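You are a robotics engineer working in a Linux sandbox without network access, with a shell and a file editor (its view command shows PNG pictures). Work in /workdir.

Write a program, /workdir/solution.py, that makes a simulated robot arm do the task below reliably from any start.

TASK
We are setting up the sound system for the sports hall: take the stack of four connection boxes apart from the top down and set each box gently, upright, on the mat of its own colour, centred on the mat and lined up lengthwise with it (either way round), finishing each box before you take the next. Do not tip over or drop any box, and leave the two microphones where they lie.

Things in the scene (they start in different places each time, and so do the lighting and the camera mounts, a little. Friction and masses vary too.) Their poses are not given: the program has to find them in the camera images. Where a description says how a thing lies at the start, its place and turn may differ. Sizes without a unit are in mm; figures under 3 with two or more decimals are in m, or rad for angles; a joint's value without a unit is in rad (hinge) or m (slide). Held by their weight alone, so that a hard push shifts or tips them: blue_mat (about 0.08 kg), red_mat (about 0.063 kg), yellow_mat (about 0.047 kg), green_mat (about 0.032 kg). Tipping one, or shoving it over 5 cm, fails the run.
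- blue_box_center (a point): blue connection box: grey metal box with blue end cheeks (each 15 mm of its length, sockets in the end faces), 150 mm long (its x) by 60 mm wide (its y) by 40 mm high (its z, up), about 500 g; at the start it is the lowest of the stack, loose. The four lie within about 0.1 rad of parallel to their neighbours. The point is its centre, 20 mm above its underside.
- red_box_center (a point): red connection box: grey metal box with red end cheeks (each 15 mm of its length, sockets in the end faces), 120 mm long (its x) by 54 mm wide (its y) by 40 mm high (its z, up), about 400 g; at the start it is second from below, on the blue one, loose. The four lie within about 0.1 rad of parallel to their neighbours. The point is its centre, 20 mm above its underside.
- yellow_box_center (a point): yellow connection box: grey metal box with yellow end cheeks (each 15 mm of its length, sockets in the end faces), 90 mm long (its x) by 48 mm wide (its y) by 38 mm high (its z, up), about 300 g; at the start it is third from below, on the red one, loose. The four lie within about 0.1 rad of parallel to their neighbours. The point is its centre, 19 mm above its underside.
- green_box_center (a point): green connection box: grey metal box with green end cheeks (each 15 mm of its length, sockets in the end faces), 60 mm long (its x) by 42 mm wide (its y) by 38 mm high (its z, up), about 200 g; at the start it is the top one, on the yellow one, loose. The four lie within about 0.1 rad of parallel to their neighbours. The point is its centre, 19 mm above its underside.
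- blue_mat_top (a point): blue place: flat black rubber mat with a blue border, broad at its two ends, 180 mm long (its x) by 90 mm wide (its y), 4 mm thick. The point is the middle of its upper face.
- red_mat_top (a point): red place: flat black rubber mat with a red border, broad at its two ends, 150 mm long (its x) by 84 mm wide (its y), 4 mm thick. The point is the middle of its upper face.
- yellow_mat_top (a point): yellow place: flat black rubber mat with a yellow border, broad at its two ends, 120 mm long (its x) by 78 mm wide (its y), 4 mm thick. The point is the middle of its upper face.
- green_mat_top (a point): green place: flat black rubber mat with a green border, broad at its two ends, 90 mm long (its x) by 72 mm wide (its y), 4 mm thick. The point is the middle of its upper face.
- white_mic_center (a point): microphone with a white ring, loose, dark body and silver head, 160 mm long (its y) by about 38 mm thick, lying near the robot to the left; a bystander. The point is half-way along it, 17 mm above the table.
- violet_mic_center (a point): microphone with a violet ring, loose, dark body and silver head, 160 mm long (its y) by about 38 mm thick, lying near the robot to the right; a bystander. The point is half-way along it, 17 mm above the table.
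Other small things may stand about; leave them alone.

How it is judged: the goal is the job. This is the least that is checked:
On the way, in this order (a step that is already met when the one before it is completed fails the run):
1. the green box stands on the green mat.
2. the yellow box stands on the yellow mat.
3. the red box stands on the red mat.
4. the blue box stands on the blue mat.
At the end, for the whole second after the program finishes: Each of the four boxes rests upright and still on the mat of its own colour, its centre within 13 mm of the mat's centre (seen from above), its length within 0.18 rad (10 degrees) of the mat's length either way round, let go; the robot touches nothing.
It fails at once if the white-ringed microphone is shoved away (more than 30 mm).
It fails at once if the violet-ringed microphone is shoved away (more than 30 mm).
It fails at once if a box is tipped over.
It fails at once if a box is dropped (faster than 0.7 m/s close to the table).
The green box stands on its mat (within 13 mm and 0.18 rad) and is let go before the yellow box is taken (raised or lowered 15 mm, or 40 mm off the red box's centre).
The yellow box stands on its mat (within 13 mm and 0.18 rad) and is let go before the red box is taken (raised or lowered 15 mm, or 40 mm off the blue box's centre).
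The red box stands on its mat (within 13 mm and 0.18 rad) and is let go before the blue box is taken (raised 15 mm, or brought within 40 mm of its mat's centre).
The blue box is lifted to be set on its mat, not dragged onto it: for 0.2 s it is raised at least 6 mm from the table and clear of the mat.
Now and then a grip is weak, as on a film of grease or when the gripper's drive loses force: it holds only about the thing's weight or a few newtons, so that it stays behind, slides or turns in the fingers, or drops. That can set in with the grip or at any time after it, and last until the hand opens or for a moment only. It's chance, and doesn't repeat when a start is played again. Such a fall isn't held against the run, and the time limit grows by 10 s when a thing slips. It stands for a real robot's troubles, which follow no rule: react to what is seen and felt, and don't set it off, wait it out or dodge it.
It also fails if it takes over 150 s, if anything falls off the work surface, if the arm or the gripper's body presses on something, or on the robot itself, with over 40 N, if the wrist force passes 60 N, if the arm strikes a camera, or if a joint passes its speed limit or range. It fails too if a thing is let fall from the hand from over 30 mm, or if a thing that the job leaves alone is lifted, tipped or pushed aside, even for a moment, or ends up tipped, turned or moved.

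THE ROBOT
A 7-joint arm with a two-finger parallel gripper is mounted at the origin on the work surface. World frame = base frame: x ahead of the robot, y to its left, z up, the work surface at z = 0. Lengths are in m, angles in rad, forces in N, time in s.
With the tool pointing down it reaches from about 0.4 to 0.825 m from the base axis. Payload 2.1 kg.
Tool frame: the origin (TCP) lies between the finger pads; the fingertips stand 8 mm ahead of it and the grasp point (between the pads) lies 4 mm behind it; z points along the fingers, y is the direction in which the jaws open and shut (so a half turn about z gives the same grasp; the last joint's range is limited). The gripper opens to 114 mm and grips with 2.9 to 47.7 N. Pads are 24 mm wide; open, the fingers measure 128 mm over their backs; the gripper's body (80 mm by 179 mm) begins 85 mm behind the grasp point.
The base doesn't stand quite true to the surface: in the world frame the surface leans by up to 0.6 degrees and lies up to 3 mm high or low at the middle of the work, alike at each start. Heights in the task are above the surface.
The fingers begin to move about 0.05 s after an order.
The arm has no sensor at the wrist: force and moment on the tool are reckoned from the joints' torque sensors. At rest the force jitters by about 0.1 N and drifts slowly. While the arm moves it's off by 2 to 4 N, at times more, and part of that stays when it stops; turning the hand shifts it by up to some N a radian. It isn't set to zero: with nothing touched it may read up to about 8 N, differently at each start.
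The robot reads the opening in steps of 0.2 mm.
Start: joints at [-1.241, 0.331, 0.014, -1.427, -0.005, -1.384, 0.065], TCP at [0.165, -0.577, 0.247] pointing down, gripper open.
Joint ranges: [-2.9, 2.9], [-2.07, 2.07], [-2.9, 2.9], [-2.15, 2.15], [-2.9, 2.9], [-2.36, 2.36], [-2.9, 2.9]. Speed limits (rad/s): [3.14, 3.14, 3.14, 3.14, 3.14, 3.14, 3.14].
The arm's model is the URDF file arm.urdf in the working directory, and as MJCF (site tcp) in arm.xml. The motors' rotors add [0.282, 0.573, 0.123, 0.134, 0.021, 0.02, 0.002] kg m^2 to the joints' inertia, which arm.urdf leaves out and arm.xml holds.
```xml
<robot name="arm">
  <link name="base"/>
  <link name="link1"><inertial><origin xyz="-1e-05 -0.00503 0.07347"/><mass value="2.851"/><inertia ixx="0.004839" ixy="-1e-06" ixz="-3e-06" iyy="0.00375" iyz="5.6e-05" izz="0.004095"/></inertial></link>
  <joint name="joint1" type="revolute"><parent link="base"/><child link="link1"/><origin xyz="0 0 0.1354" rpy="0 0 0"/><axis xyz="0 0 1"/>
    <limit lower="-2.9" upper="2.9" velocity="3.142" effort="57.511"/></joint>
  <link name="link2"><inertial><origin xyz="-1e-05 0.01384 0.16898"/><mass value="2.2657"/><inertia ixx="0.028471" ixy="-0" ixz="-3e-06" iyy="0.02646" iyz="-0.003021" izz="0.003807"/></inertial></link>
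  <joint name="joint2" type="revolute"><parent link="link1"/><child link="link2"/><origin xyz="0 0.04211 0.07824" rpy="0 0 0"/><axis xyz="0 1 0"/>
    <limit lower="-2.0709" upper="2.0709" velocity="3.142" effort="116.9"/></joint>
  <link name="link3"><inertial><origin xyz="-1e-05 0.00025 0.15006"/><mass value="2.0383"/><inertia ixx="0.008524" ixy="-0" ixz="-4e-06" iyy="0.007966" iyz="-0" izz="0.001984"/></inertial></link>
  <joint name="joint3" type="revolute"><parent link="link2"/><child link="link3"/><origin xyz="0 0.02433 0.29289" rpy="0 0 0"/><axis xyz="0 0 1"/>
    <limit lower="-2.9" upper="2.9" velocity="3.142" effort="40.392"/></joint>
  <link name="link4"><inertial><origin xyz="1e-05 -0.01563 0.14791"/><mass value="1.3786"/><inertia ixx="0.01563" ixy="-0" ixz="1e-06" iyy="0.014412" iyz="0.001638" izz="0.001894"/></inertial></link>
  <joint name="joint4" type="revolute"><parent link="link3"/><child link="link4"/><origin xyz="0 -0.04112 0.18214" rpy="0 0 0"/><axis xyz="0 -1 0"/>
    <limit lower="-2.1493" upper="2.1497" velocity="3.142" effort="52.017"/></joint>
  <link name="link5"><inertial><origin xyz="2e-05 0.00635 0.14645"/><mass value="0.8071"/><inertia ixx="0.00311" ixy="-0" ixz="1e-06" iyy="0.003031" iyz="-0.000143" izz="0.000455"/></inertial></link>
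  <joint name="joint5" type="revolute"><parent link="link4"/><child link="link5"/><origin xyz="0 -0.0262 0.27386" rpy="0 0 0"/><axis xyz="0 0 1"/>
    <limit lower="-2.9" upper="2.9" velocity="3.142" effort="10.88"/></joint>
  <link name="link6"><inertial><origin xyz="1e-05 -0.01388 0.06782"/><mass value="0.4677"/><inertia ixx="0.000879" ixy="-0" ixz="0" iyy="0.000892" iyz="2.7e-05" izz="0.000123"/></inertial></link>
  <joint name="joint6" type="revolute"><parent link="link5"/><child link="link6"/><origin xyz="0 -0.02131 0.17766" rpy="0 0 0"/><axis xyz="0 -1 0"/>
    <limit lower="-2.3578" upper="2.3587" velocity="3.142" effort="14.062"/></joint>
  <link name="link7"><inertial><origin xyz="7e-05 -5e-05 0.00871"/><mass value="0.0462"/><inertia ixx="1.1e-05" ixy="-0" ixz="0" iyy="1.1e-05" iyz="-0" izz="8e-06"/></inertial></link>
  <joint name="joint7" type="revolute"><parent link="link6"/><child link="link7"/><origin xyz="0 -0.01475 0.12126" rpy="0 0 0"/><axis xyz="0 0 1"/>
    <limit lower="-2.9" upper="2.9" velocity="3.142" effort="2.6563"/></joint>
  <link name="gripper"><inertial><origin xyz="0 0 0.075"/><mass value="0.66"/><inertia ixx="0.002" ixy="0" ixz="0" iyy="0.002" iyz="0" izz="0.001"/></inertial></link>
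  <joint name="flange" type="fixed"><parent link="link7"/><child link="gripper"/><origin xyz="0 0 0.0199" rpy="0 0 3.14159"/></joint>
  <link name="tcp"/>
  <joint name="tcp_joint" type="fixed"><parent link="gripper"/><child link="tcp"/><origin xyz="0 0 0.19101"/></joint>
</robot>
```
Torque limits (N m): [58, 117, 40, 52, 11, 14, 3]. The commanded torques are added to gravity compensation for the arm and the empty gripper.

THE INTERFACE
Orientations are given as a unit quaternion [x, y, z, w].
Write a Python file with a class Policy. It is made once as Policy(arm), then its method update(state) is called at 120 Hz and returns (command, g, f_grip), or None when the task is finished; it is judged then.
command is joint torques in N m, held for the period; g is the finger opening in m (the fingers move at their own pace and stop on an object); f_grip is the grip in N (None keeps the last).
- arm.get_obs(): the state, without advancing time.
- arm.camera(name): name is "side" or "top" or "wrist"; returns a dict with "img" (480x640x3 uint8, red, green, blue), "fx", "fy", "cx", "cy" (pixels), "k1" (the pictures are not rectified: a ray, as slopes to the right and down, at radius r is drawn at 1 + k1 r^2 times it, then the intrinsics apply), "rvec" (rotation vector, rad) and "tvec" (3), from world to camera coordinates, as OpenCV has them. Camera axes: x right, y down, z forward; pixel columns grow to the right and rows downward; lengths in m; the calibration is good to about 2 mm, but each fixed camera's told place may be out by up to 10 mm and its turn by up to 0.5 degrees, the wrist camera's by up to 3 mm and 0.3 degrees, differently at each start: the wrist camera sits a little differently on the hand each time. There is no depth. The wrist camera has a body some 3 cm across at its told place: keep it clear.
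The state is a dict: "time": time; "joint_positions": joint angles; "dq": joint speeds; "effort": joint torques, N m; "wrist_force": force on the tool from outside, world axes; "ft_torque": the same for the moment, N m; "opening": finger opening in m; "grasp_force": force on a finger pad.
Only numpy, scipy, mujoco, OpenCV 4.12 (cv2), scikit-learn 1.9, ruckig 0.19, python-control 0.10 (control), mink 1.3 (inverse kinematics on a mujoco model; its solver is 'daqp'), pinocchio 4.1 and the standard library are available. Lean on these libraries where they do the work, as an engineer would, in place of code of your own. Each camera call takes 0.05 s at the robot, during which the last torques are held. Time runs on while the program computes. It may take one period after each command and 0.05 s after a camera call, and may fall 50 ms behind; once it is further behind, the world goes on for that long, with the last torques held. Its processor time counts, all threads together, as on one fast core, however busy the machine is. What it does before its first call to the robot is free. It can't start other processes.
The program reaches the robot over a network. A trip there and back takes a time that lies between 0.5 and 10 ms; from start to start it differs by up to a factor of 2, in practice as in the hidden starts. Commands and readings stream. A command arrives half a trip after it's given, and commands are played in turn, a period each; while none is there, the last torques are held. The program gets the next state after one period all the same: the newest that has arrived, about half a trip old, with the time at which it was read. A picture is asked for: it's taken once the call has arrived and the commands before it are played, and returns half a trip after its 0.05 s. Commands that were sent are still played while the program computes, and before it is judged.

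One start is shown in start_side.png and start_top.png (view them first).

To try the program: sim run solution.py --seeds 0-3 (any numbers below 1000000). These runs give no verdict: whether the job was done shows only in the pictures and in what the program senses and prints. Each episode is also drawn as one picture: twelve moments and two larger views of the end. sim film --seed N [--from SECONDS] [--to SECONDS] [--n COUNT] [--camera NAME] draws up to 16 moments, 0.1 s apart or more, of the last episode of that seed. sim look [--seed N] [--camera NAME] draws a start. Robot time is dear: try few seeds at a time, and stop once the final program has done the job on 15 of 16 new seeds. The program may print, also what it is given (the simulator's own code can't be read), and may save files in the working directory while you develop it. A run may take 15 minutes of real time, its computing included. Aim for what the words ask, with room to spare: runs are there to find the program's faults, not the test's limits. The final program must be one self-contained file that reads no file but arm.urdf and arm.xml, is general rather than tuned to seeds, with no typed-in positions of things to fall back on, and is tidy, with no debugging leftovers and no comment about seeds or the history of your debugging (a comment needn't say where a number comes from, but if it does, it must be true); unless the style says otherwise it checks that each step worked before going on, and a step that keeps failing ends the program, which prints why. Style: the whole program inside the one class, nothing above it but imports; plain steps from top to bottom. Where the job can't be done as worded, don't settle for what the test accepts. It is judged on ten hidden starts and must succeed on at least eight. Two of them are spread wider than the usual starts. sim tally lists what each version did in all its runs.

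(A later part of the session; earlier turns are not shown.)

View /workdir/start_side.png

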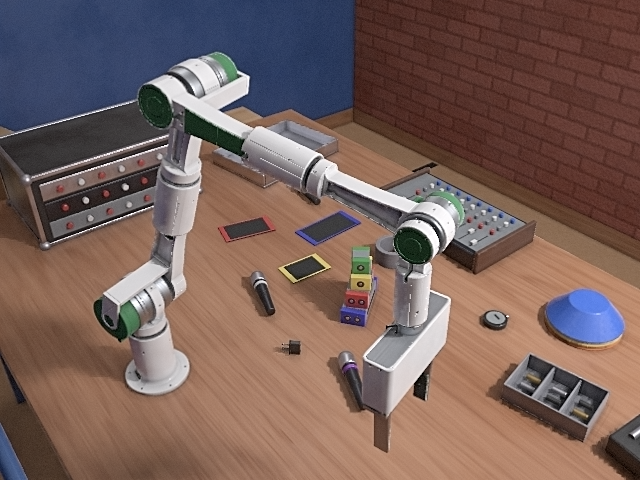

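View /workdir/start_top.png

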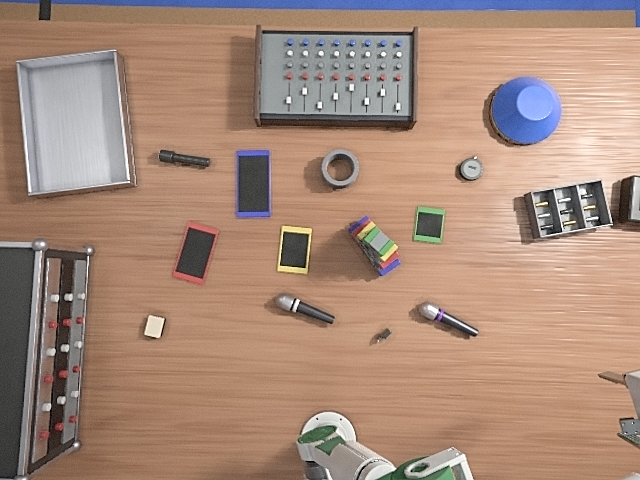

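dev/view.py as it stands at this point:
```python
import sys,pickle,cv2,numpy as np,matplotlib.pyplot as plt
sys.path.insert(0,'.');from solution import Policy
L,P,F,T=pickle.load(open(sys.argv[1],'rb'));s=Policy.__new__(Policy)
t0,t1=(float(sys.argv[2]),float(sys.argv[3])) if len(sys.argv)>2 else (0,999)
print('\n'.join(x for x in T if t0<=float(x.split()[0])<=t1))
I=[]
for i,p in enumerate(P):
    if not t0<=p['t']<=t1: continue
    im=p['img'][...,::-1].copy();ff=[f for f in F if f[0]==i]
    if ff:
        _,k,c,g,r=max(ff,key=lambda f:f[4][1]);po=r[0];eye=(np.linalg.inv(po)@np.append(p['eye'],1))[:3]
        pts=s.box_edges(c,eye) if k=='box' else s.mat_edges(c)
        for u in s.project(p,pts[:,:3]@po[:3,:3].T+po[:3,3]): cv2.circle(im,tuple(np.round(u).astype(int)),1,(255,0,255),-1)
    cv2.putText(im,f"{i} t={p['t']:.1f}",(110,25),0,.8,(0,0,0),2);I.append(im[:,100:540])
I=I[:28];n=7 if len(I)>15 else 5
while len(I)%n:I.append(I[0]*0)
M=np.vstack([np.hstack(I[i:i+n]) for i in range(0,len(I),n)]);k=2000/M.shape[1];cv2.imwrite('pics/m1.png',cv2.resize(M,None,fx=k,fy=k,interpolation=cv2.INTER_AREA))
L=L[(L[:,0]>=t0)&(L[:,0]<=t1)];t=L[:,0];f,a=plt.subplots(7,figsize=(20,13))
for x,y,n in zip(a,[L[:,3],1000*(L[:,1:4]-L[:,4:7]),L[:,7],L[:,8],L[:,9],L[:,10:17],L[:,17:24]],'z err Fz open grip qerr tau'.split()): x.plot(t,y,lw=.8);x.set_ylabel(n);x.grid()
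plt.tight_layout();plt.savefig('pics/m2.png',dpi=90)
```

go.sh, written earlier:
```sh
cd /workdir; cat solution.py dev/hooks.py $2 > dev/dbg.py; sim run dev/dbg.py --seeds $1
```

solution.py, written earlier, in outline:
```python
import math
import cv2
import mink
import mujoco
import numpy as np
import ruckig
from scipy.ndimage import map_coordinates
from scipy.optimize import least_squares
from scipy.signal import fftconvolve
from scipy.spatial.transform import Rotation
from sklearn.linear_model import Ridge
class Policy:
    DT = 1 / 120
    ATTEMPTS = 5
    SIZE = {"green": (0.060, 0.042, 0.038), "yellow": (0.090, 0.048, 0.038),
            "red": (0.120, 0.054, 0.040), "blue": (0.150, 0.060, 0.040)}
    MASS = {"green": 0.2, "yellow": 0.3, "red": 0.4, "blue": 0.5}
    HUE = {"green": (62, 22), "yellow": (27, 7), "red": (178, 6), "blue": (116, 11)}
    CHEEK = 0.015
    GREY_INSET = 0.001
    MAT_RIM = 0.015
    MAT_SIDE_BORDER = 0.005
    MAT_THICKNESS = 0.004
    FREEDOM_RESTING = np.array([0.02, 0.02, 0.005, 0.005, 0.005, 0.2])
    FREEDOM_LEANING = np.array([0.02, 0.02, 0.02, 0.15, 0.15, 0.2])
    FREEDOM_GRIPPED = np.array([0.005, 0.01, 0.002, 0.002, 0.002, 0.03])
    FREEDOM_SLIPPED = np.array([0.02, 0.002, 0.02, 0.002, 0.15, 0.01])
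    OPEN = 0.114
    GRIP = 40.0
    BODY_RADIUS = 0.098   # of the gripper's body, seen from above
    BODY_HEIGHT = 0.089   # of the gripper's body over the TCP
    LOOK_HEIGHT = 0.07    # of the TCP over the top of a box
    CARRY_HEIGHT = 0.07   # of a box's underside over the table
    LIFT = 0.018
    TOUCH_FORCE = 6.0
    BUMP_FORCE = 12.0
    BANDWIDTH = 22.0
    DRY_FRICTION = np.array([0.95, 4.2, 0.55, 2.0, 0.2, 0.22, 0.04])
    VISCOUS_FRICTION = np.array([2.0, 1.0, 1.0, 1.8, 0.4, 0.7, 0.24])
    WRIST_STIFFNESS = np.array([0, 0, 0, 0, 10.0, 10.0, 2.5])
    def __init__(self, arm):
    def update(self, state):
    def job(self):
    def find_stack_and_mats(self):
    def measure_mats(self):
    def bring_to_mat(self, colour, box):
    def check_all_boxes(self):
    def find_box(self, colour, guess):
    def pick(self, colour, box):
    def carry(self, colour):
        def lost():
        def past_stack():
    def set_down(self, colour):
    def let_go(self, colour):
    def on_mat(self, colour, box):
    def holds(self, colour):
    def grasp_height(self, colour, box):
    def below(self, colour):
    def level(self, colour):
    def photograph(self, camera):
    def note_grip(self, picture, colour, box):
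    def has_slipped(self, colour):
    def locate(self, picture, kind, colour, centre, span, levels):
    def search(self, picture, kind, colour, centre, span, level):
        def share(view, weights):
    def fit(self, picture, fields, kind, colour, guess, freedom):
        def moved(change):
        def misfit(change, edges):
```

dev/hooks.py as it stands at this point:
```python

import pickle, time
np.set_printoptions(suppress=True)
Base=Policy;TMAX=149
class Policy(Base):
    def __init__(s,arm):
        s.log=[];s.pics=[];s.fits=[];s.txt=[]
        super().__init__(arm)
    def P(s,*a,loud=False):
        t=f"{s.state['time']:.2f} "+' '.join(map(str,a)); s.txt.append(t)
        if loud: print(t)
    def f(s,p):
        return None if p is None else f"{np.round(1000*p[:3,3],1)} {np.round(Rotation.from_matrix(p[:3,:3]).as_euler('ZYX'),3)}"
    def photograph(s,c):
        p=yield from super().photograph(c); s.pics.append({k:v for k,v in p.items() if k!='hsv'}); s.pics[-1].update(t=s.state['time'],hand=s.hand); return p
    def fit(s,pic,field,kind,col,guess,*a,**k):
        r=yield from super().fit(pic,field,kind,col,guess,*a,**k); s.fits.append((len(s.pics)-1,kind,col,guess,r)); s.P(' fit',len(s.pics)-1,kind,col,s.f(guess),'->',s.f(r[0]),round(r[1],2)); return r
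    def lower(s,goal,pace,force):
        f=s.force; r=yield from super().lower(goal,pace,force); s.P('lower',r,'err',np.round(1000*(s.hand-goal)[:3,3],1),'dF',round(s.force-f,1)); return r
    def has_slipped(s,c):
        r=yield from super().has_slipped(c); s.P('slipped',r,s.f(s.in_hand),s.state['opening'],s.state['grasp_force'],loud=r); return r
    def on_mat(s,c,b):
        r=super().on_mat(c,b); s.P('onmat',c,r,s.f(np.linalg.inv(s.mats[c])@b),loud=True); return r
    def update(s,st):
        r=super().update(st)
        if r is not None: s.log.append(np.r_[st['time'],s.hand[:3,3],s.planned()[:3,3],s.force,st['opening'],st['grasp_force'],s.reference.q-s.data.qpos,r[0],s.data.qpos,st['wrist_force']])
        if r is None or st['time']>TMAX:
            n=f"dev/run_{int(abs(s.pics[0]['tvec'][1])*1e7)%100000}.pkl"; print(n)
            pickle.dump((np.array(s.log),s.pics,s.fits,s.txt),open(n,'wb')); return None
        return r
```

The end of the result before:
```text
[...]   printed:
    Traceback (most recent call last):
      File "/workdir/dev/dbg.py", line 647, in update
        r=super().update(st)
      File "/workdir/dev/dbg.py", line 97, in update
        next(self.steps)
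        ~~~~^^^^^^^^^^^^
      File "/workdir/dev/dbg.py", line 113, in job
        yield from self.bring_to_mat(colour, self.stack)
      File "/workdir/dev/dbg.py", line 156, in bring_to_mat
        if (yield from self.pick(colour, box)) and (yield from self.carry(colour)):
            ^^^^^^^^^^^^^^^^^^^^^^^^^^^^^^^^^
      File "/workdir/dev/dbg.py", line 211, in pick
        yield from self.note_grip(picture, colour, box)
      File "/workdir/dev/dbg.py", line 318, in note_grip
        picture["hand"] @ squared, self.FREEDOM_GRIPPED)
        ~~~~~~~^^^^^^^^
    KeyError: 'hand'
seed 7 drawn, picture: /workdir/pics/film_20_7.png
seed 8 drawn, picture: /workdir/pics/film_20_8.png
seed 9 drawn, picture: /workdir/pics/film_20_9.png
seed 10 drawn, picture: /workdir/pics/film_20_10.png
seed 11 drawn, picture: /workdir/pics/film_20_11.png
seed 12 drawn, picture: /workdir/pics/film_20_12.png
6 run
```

```bash
cd /workdir; sed -i 's/^        picture\["hsv"\] = .*/        picture["hand"] = self.hand\n&/' solution.py; sed -i 's/,hand=s.hand)/)/' dev/hooks.py; sh dev/go.sh 7 | tee /tmp/o; grep -q Done /tmp/o && sh dev/go.sh 8-12
```

```text
seed 7: ran (56.36 s, 0.45 s of it while the program computed)
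  peaks (forces smoothed over 0.04 s; joint_speed as a share of its limit): {'wrist_N': 6.0, 'joint_speed': 0.56}
  printed:
    20.98 onmat green True [ 0.5 -0.8 17.9] [ 0.005  0.    -0.   ]
    32.65 onmat yellow True [-0.5 -1.1 14. ] [3.141 0.    0.   ]
    44.07 onmat red True [-0.9 -0.6 17.5] [ 0.002 -0.001 -0.   ]
    51.18 slipped True [ 0.5  1.  -0.9] [-0.006  0.005 -0.   ] 0.059924000000000005 39.92684483528137
    The blue box has shifted in the fingers.
    54.82 onmat blue True [-0.4 -0.6 18.5] [-3.141  0.001  0.   ]
    Done: all four boxes stand on their mats.
    dev/run_3409.pkl
seed 7 drawn, picture: /workdir/pics/film_21_7.png
1 run
seed 8: ran (57.68 s)
  peaks (forces smoothed over 0.04 s; joint_speed as a share of its limit): {'wrist_N': 7.03, 'joint_speed': 0.58}
  printed:
    21.77 onmat green True [-0.3 -0.8 17.1] [-0.002 -0.    -0.   ]
    34.00 onmat yellow True [-0.2 -1.  15. ] [-3.14  0.    0.  ]
    45.83 onmat red True [-0.6 -0.3 16.8] [3.14  0.001 0.   ]
    56.38 onmat blue True [-0.4  0.2 19.1] [ 0.006 -0.001 -0.   ]
    Done: all four boxes stand on their mats.
    dev/run_60696.pkl
seed 9: ran (53.65 s, 0.14 s of it while the program computed)
  peaks (forces smoothed over 0.04 s; joint_speed as a share of its limit): {'wrist_N': 7.53, 'joint_speed': 0.46}
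  printed:
    20.05 onmat green True [ 1.9 -0.9 22.8] [-0.008  0.001 -0.   ]
    30.99 onmat yellow True [ 0.5 -0.6 15.9] [3.123 0.    0.   ]
    41.43 onmat red True [ 0.3 -0.2 18.8] [ 0.004 -0.001 -0.   ]
    52.21 onmat blue True [ 0.4  0.4 19.2] [ 0.008 -0.002 -0.   ]
    Done: all four boxes stand on their mats.
    dev/run_65974.pkl
seed 10: ran (57.52 s, 0.19 s of it while the program computed)
  peaks (forces smoothed over 0.04 s; joint_speed as a share of its limit): {'wrist_N': 7.61, 'joint_speed': 0.57}
  printed:
    21.62 onmat green True [ 0.7  0.5 18.8] [ 0.008  0.    -0.   ]
    32.52 onmat yellow True [-0.1  0.2 15.6] [-3.141  0.     0.   ]
    44.17 onmat red True [ 0.2 -0.4 18.4] [ 0.002 -0.001 -0.   ]
    56.02 onmat blue True [ 0.  -0.2 20. ] [3.141 0.002 0.   ]
    Done: all four boxes stand on their mats.
    dev/run_41766.pkl
seed 11: ran (67.64 s, 0.05 s of it while the program computed)
  peaks (forces smoothed over 0.04 s; joint_speed as a share of its limit): {'wrist_N': 7.73, 'joint_speed': 0.34}
  printed:
    16.18 slipped True [ -1.1  -1.  -19.7] [-0.004 -0.01  -0.   ] 0.041989 6.5051378309726715
    The grip on the green box gave as it was lifted.
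    19.17 onmat green False [-185.8 -730.2  133.2] [2.21 0.   0.  ]
    The green box does not stand on its mat yet.
    29.64 onmat green True [ 0.2 -0.8 17.3] [ 0.004  0.    -0.   ]
    42.32 onmat yellow True [ 0.1 -0.6 13.9] [-0.005 -0.    -0.   ]
    54.76 onmat red True [-0.7 -0.2 17.7] [-3.141  0.001  0.   ]
    66.33 onmat blue True [-0.7 -0.5 18.8] [-3.141  0.001  0.   ]
    Done: all four boxes stand on their mats.
    dev/run_49139.pkl
seed 12: ran (54.81 s, 0.2 s of it while the program computed)
  peaks (forces smoothed over 0.04 s; joint_speed as a share of its limit): {'wrist_N': 7.55, 'joint_speed': 0.63}
  printed:
    20.44 onmat green True [-0.2  1.1 17.8] [-0.001  0.    -0.   ]
    31.26 onmat yellow True [-0.4  0.4 14.1] [-0.004 -0.    -0.   ]
    41.80 onmat red True [-0.8  0.5 17.4] [ 3.138  0.001 -0.   ]
    49.97 slipped True [-0.3  0.5 -0.1] [0.001 0.013 0.   ] 0.059924000000000005 39.98169958591461
    The blue box has shifted in the fingers.
    53.51 onmat blue True [ 0.3 -0.1 19. ] [-3.134  0.001 -0.   ]
    Done: all four boxes stand on their mats.
    dev/run_30224.pkl
seed 8 drawn, picture: /workdir/pics/film_26_8.png
seed 9 drawn, picture: /workdir/pics/film_26_9.png
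seed 10 drawn, picture: /workdir/pics/film_26_10.png
seed 11 drawn, picture: /workdir/pics/film_26_11.png
seed 12 drawn, picture: /workdir/pics/film_26_12.png
5 run
```

```bash
cd /workdir; python3 -c "
import pickle,cv2,numpy as np
from solution import Policy
s=Policy.__new__(Policy)
A=[];B=[]
for f in ('3409','30224'):
 L,P,F,T=pickle.load(open(f'dev/run_{f}.pkl','rb'))
 for p in P[-4:-1]:
  p['hsv']=cv2.cvtColor(p['img'],cv2.COLOR_RGB2HSV);im=p['img'][...,::-1];m=im//2;a,b=s.masks(p,'box','blue');m[a>0]=(255,0,0);m[b>0]=200
  A.append(im[130:480,230:410]);B.append(m[130:480,230:410])
cv2.imwrite('pics/m3.png',cv2.resize(np.vstack([np.hstack(A),np.hstack(B)]),None,fx=1.7,fy=1.7))"; python3 dev/view.py dev/run_65974.pkl 8 22
```

View /workdir/pics/m3.png

View /workdir/pics/film_26_9.png

```text
9.18  fit 4 mat green [508. 318.   4.] [0.175 0.    0.   ] -> [507.3 318.5   2.6] [ 0.143 -0.    -0.   ] 1.0
11.31  fit 5 box green [464.   55.  137.3] [0.349 0.    0.   ] -> [462.7  55.1 134.2] [ 0.388 -0.    -0.   ] 0.92
12.77 lower False err [ 0.2 -0.1  0.5] dF 1.9
13.22  fit 6 box green [462.8  55.1 134.2] [ 0.39 -0.    0.  ] -> [463.2  54.1 134.3] [ 0.395 -0.     0.   ] 0.96
13.87 slipped False [-0.1 -1.  -0.4] [ 0.005  0.    -0.   ] 0.041778 39.91942763328552
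16.13 slipped False [-0.1 -1.  -0.4] [ 0.005  0.    -0.   ] 0.041778 39.919939041137695
16.60 lower False err [ 0.1 -0.1  0.4] dF -0.6
17.83 lower True err [ 0.1 -0.3  7.6] dF 8.0
20.05  fit 9 box green [507.3 318.5  18.9] [0.087 0.    0.   ] -> [509.3 317.9  25.4] [ 0.135  0.001 -0.   ] 0.9
20.05 onmat green True [ 1.9 -0.9 22.8] [-0.008  0.001 -0.   ]
```

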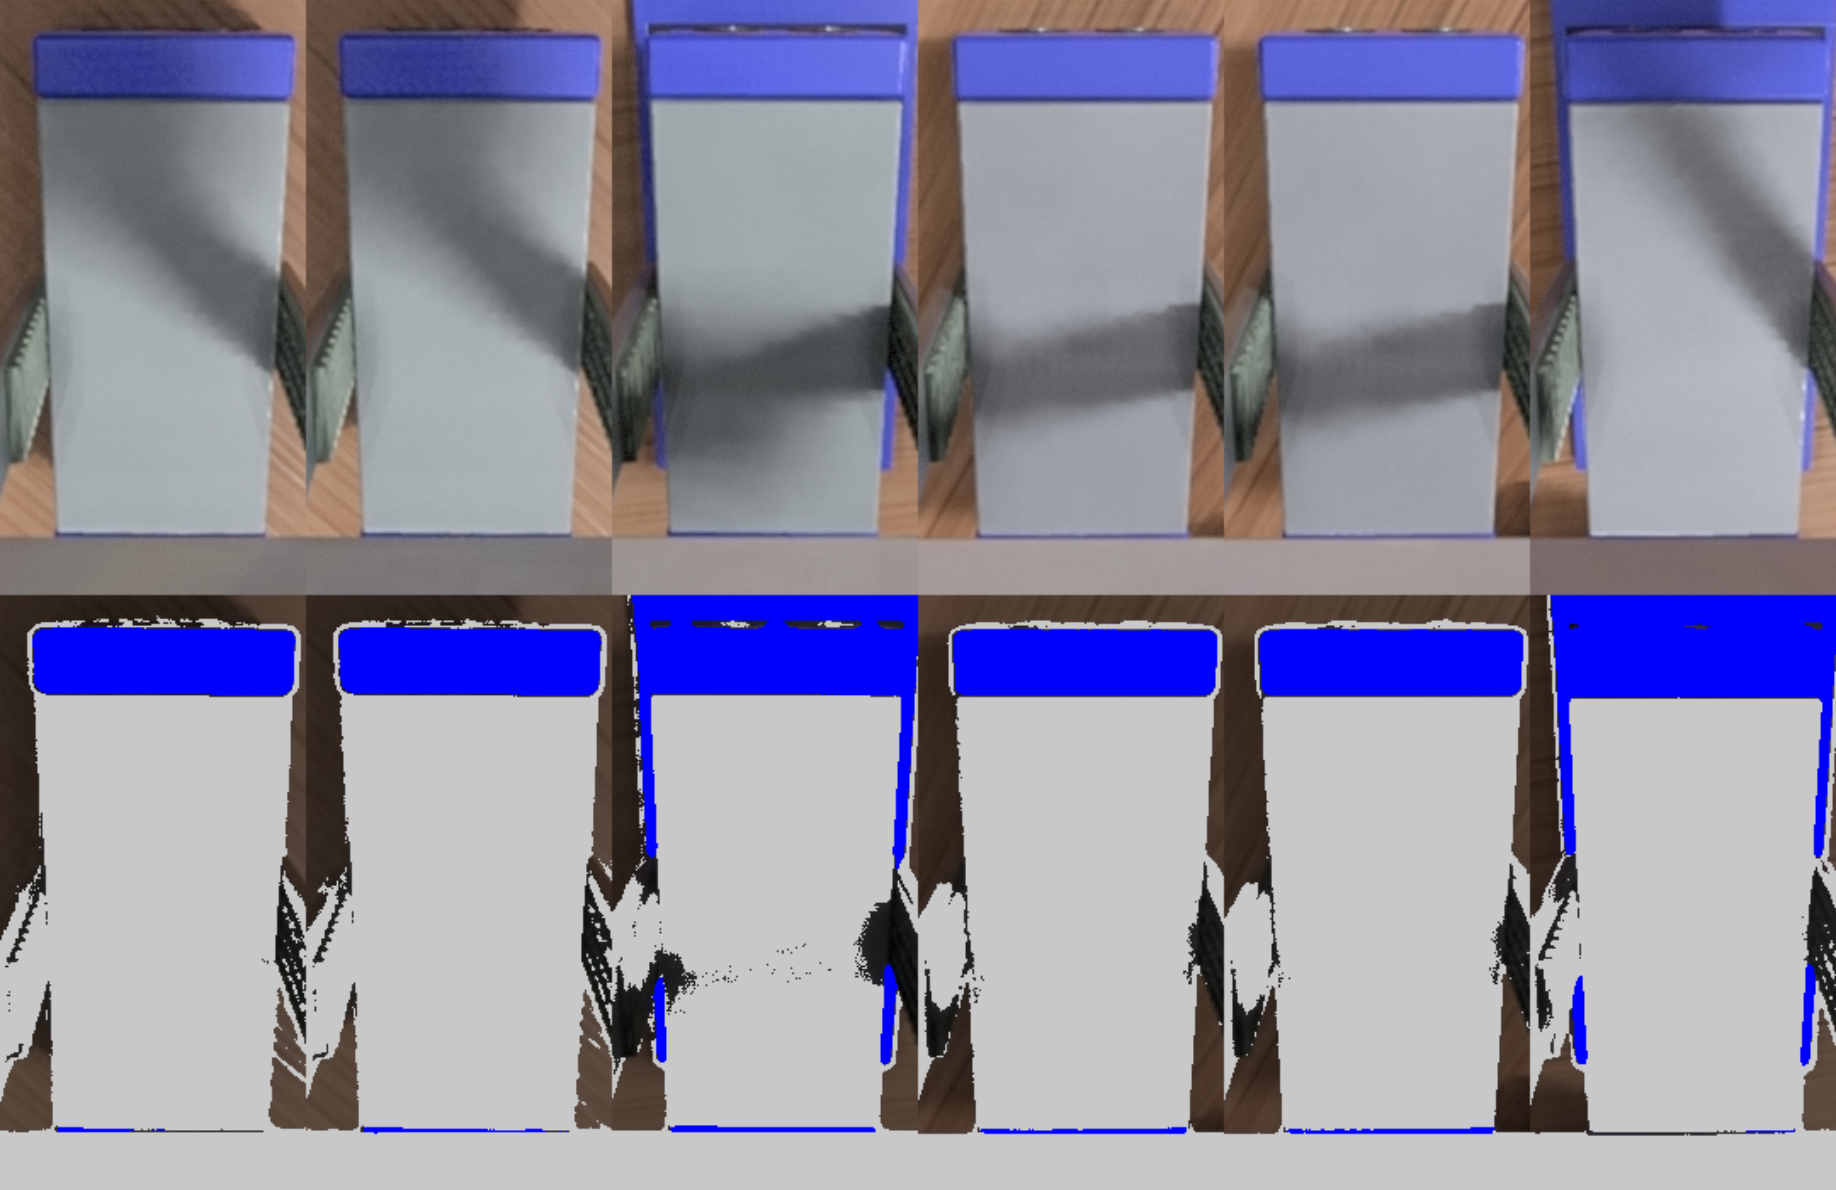

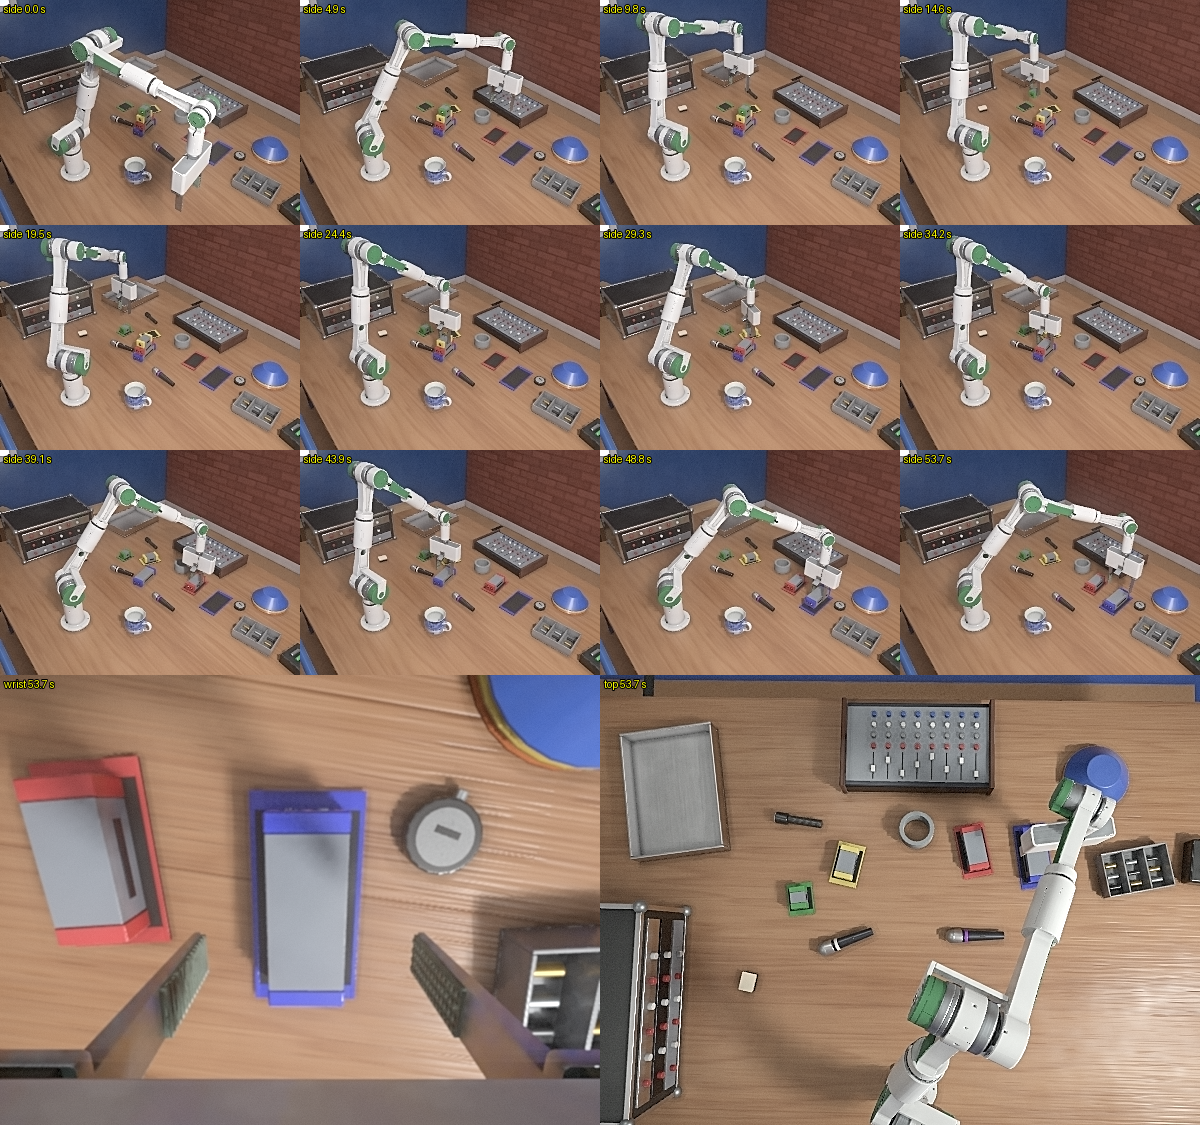

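```bash
cd /workdir; cat dev/edh.py - > dev/ed6.py <<'E'
B("        self.in_hand_fields = fields\n","    def locate",'''        best, best_match = None, 0.4
        for turn in (0.0, 0.25, -0.25, 0.5, -0.5):
            for slide in (0.0, 0.014):
                guess = box @ self.pose([0, 0, -slide], 0.0, turn)
                pose, match = yield from self.fit(picture, fields, "box", colour, guess, self.FREEDOM_SLIPPED)
                if match > best_match:
                    best, best_match = pose, match + 0.05
        if best is not None:
            shift = np.linalg.inv(box) @ best
            if np.linalg.norm(shift[:3, 3]) < 0.005 and abs(shift[0, 2]) < 0.07:
                return False
            self.in_hand, self.in_hand_fields = self.in_hand @ shift, fields
        return True

''')
open('solution.py','w').write(s)
E
python3 dev/ed6.py; cat > dev/inject.py <<'E'

B2=Policy
class Policy(B2):
    t_inj=None; done=()
    def carry(s,c):
        if c not in s.done:
            s.done+=(c,); rng=np.random.default_rng(int(abs(s.pics[0]['tvec'][1])*1e7)+len(s.done))
            s.t_inj=s.state['time']+rng.uniform(0.4,1.6); s.dur=rng.choice([.4,.4,.07]); s.w=s.SIZE[c][1]; s.P('INJECT',c,round(s.t_inj,2),s.dur,loud=True)
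        return (yield from super().carry(c))
    def update(s,st):
        r=super().update(st)
        if r is not None and s.t_inj and s.t_inj<st['time']<s.t_inj+s.dur: return r[0],s.w+.003,r[2]
        return r
E
sh dev/go.sh 13-15 dev/inject.py
```

```text
seed 13: ran (76.32 s, 0.18 s of it while the program computed)
  peaks (forces smoothed over 0.04 s; joint_speed as a share of its limit): {'wrist_N': 36.01, 'joint_speed': 0.58}
  printed:
    13.80 INJECT green 15.13 0.4
    The green box slipped out of the fingers.
    22.88 onmat green False [ -3.  -75.1  13.8] [ 1.246 -0.    -0.   ]
    The green box does not stand on its mat yet.
    32.29 onmat green True [-0.1 -1.2 15.7] [ 3.138  0.    -0.   ]
    37.13 INJECT yellow 38.08 0.4
    The yellow box slipped out of the fingers.
    47.13 onmat yellow False [ 34.5 -11.6  92.7] [-0.06  0.    0.  ]
    The yellow box does not stand on its mat yet.
    The fingers have no firm hold of the yellow box.
    53.53 onmat yellow False [40.7 -3.3 97.5] [-0.059 -0.14   0.044]
    The yellow box does not stand on its mat yet.
    The fingers have no firm hold of the yellow box.
    59.92 onmat yellow False [20.2 -3.  53.1] [-0.017 -0.    -0.   ]
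    The yellow box does not stand on its mat yet.
    The fingers have no firm hold of the yellow box.
    70.95 onmat yellow False [  70.9 -230.1   20.8] [1.119 0.001 0.   ]
    The yellow box does not stand on its mat yet.
    The fingers met something on the way down to the yellow box.
    75.02 onmat yellow False [  70.8 -230.1   21. ] [1.121 0.001 0.   ]
    The yellow box does not stand on its mat yet.
    Stopped: the yellow box is not on its mat after 5 attempts
    dev/run_5835.pkl
seed 14: ran (45.16 s, 0.2 s of it while the program computed)
  peaks (forces smoothed over 0.04 s; joint_speed as a share of its limit): {'wrist_N': 2.99, 'joint_speed': 0.32}
  printed:
    14.05 INJECT green 15.28 0.07
    The green box slipped out of the fingers.
    20.84 onmat green False [ 58.7  -9.4 134.1] [-0.035  0.    -0.   ]
    The green box does not stand on its mat yet.
    The fingers have no firm hold of the green box.
    26.25 onmat green False [ 57.2  -5.  135.3] [-0.038  0.     0.   ]
    The green box does not stand on its mat yet.
    The fingers have no firm hold of the green box.
    31.68 onmat green False [ 56.8  -3.  136.1] [-0.038  0.     0.   ]
    The green box does not stand on its mat yet.
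    The fingers have no firm hold of the green box.
    37.73 onmat green False [ 42.  -12.8  60. ] [-0.128 -0.222 -0.017]
    The green box does not stand on its mat yet.
    The fingers have no firm hold of the green box.
    43.78 onmat green False [ 30.9 -12.2  30.5] [-0.136 -0.087 -0.003]
    The green box does not stand on its mat yet.
    Stopped: the green box is not on its mat after 5 attempts
    dev/run_1056.pkl
seed 15: ran (70.78 s)
  peaks (forces smoothed over 0.04 s; joint_speed as a share of its limit): {'wrist_N': 4.9, 'joint_speed': 0.38}
  printed:
    14.82 INJECT green 15.46 0.07
    The green box slipped out of the fingers.
    22.12 onmat green False [  43.9 -409.6   15. ] [ 1.705  0.    -0.   ]
    The green box does not stand on its mat yet.
    32.14 onmat green True [-0.5  0.6 16.6] [-0.001 -0.    -0.   ]
    37.75 INJECT yellow 38.88 0.07
    The yellow box slipped out of the fingers.
    43.73 onmat yellow False [ 32.3 -14.7  93.3] [ 0.04 -0.   -0.  ]
    The yellow box does not stand on its mat yet.
    The fingers have no firm hold of the yellow box.
    50.17 onmat yellow False [36.8 -4.  93. ] [ 0.05  0.   -0.  ]
    The yellow box does not stand on its mat yet.
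    The fingers have no firm hold of the yellow box.
    56.61 onmat yellow False [37.8  0.8 92.5] [ 0.054  0.    -0.   ]
    The yellow box does not stand on its mat yet.
    The fingers have no firm hold of the yellow box.
    63.04 onmat yellow False [38.1  2.4 92. ] [ 0.046  0.    -0.   ]
    The yellow box does not stand on its mat yet.
    The fingers have no firm hold of the yellow box.
    69.47 onmat yellow False [38.3  3.  91.4] [0.027 0.    0.   ]
    The yellow box does not stand on its mat yet.
    Stopped: the yellow box is not on its mat after 5 attempts
    dev/run_66743.pkl
seed 13 drawn, picture: /workdir/pics/film_29_13.png
seed 14 drawn, picture: /workdir/pics/film_29_14.png
seed 15 drawn, picture: /workdir/pics/film_29_15.png
3 run
```

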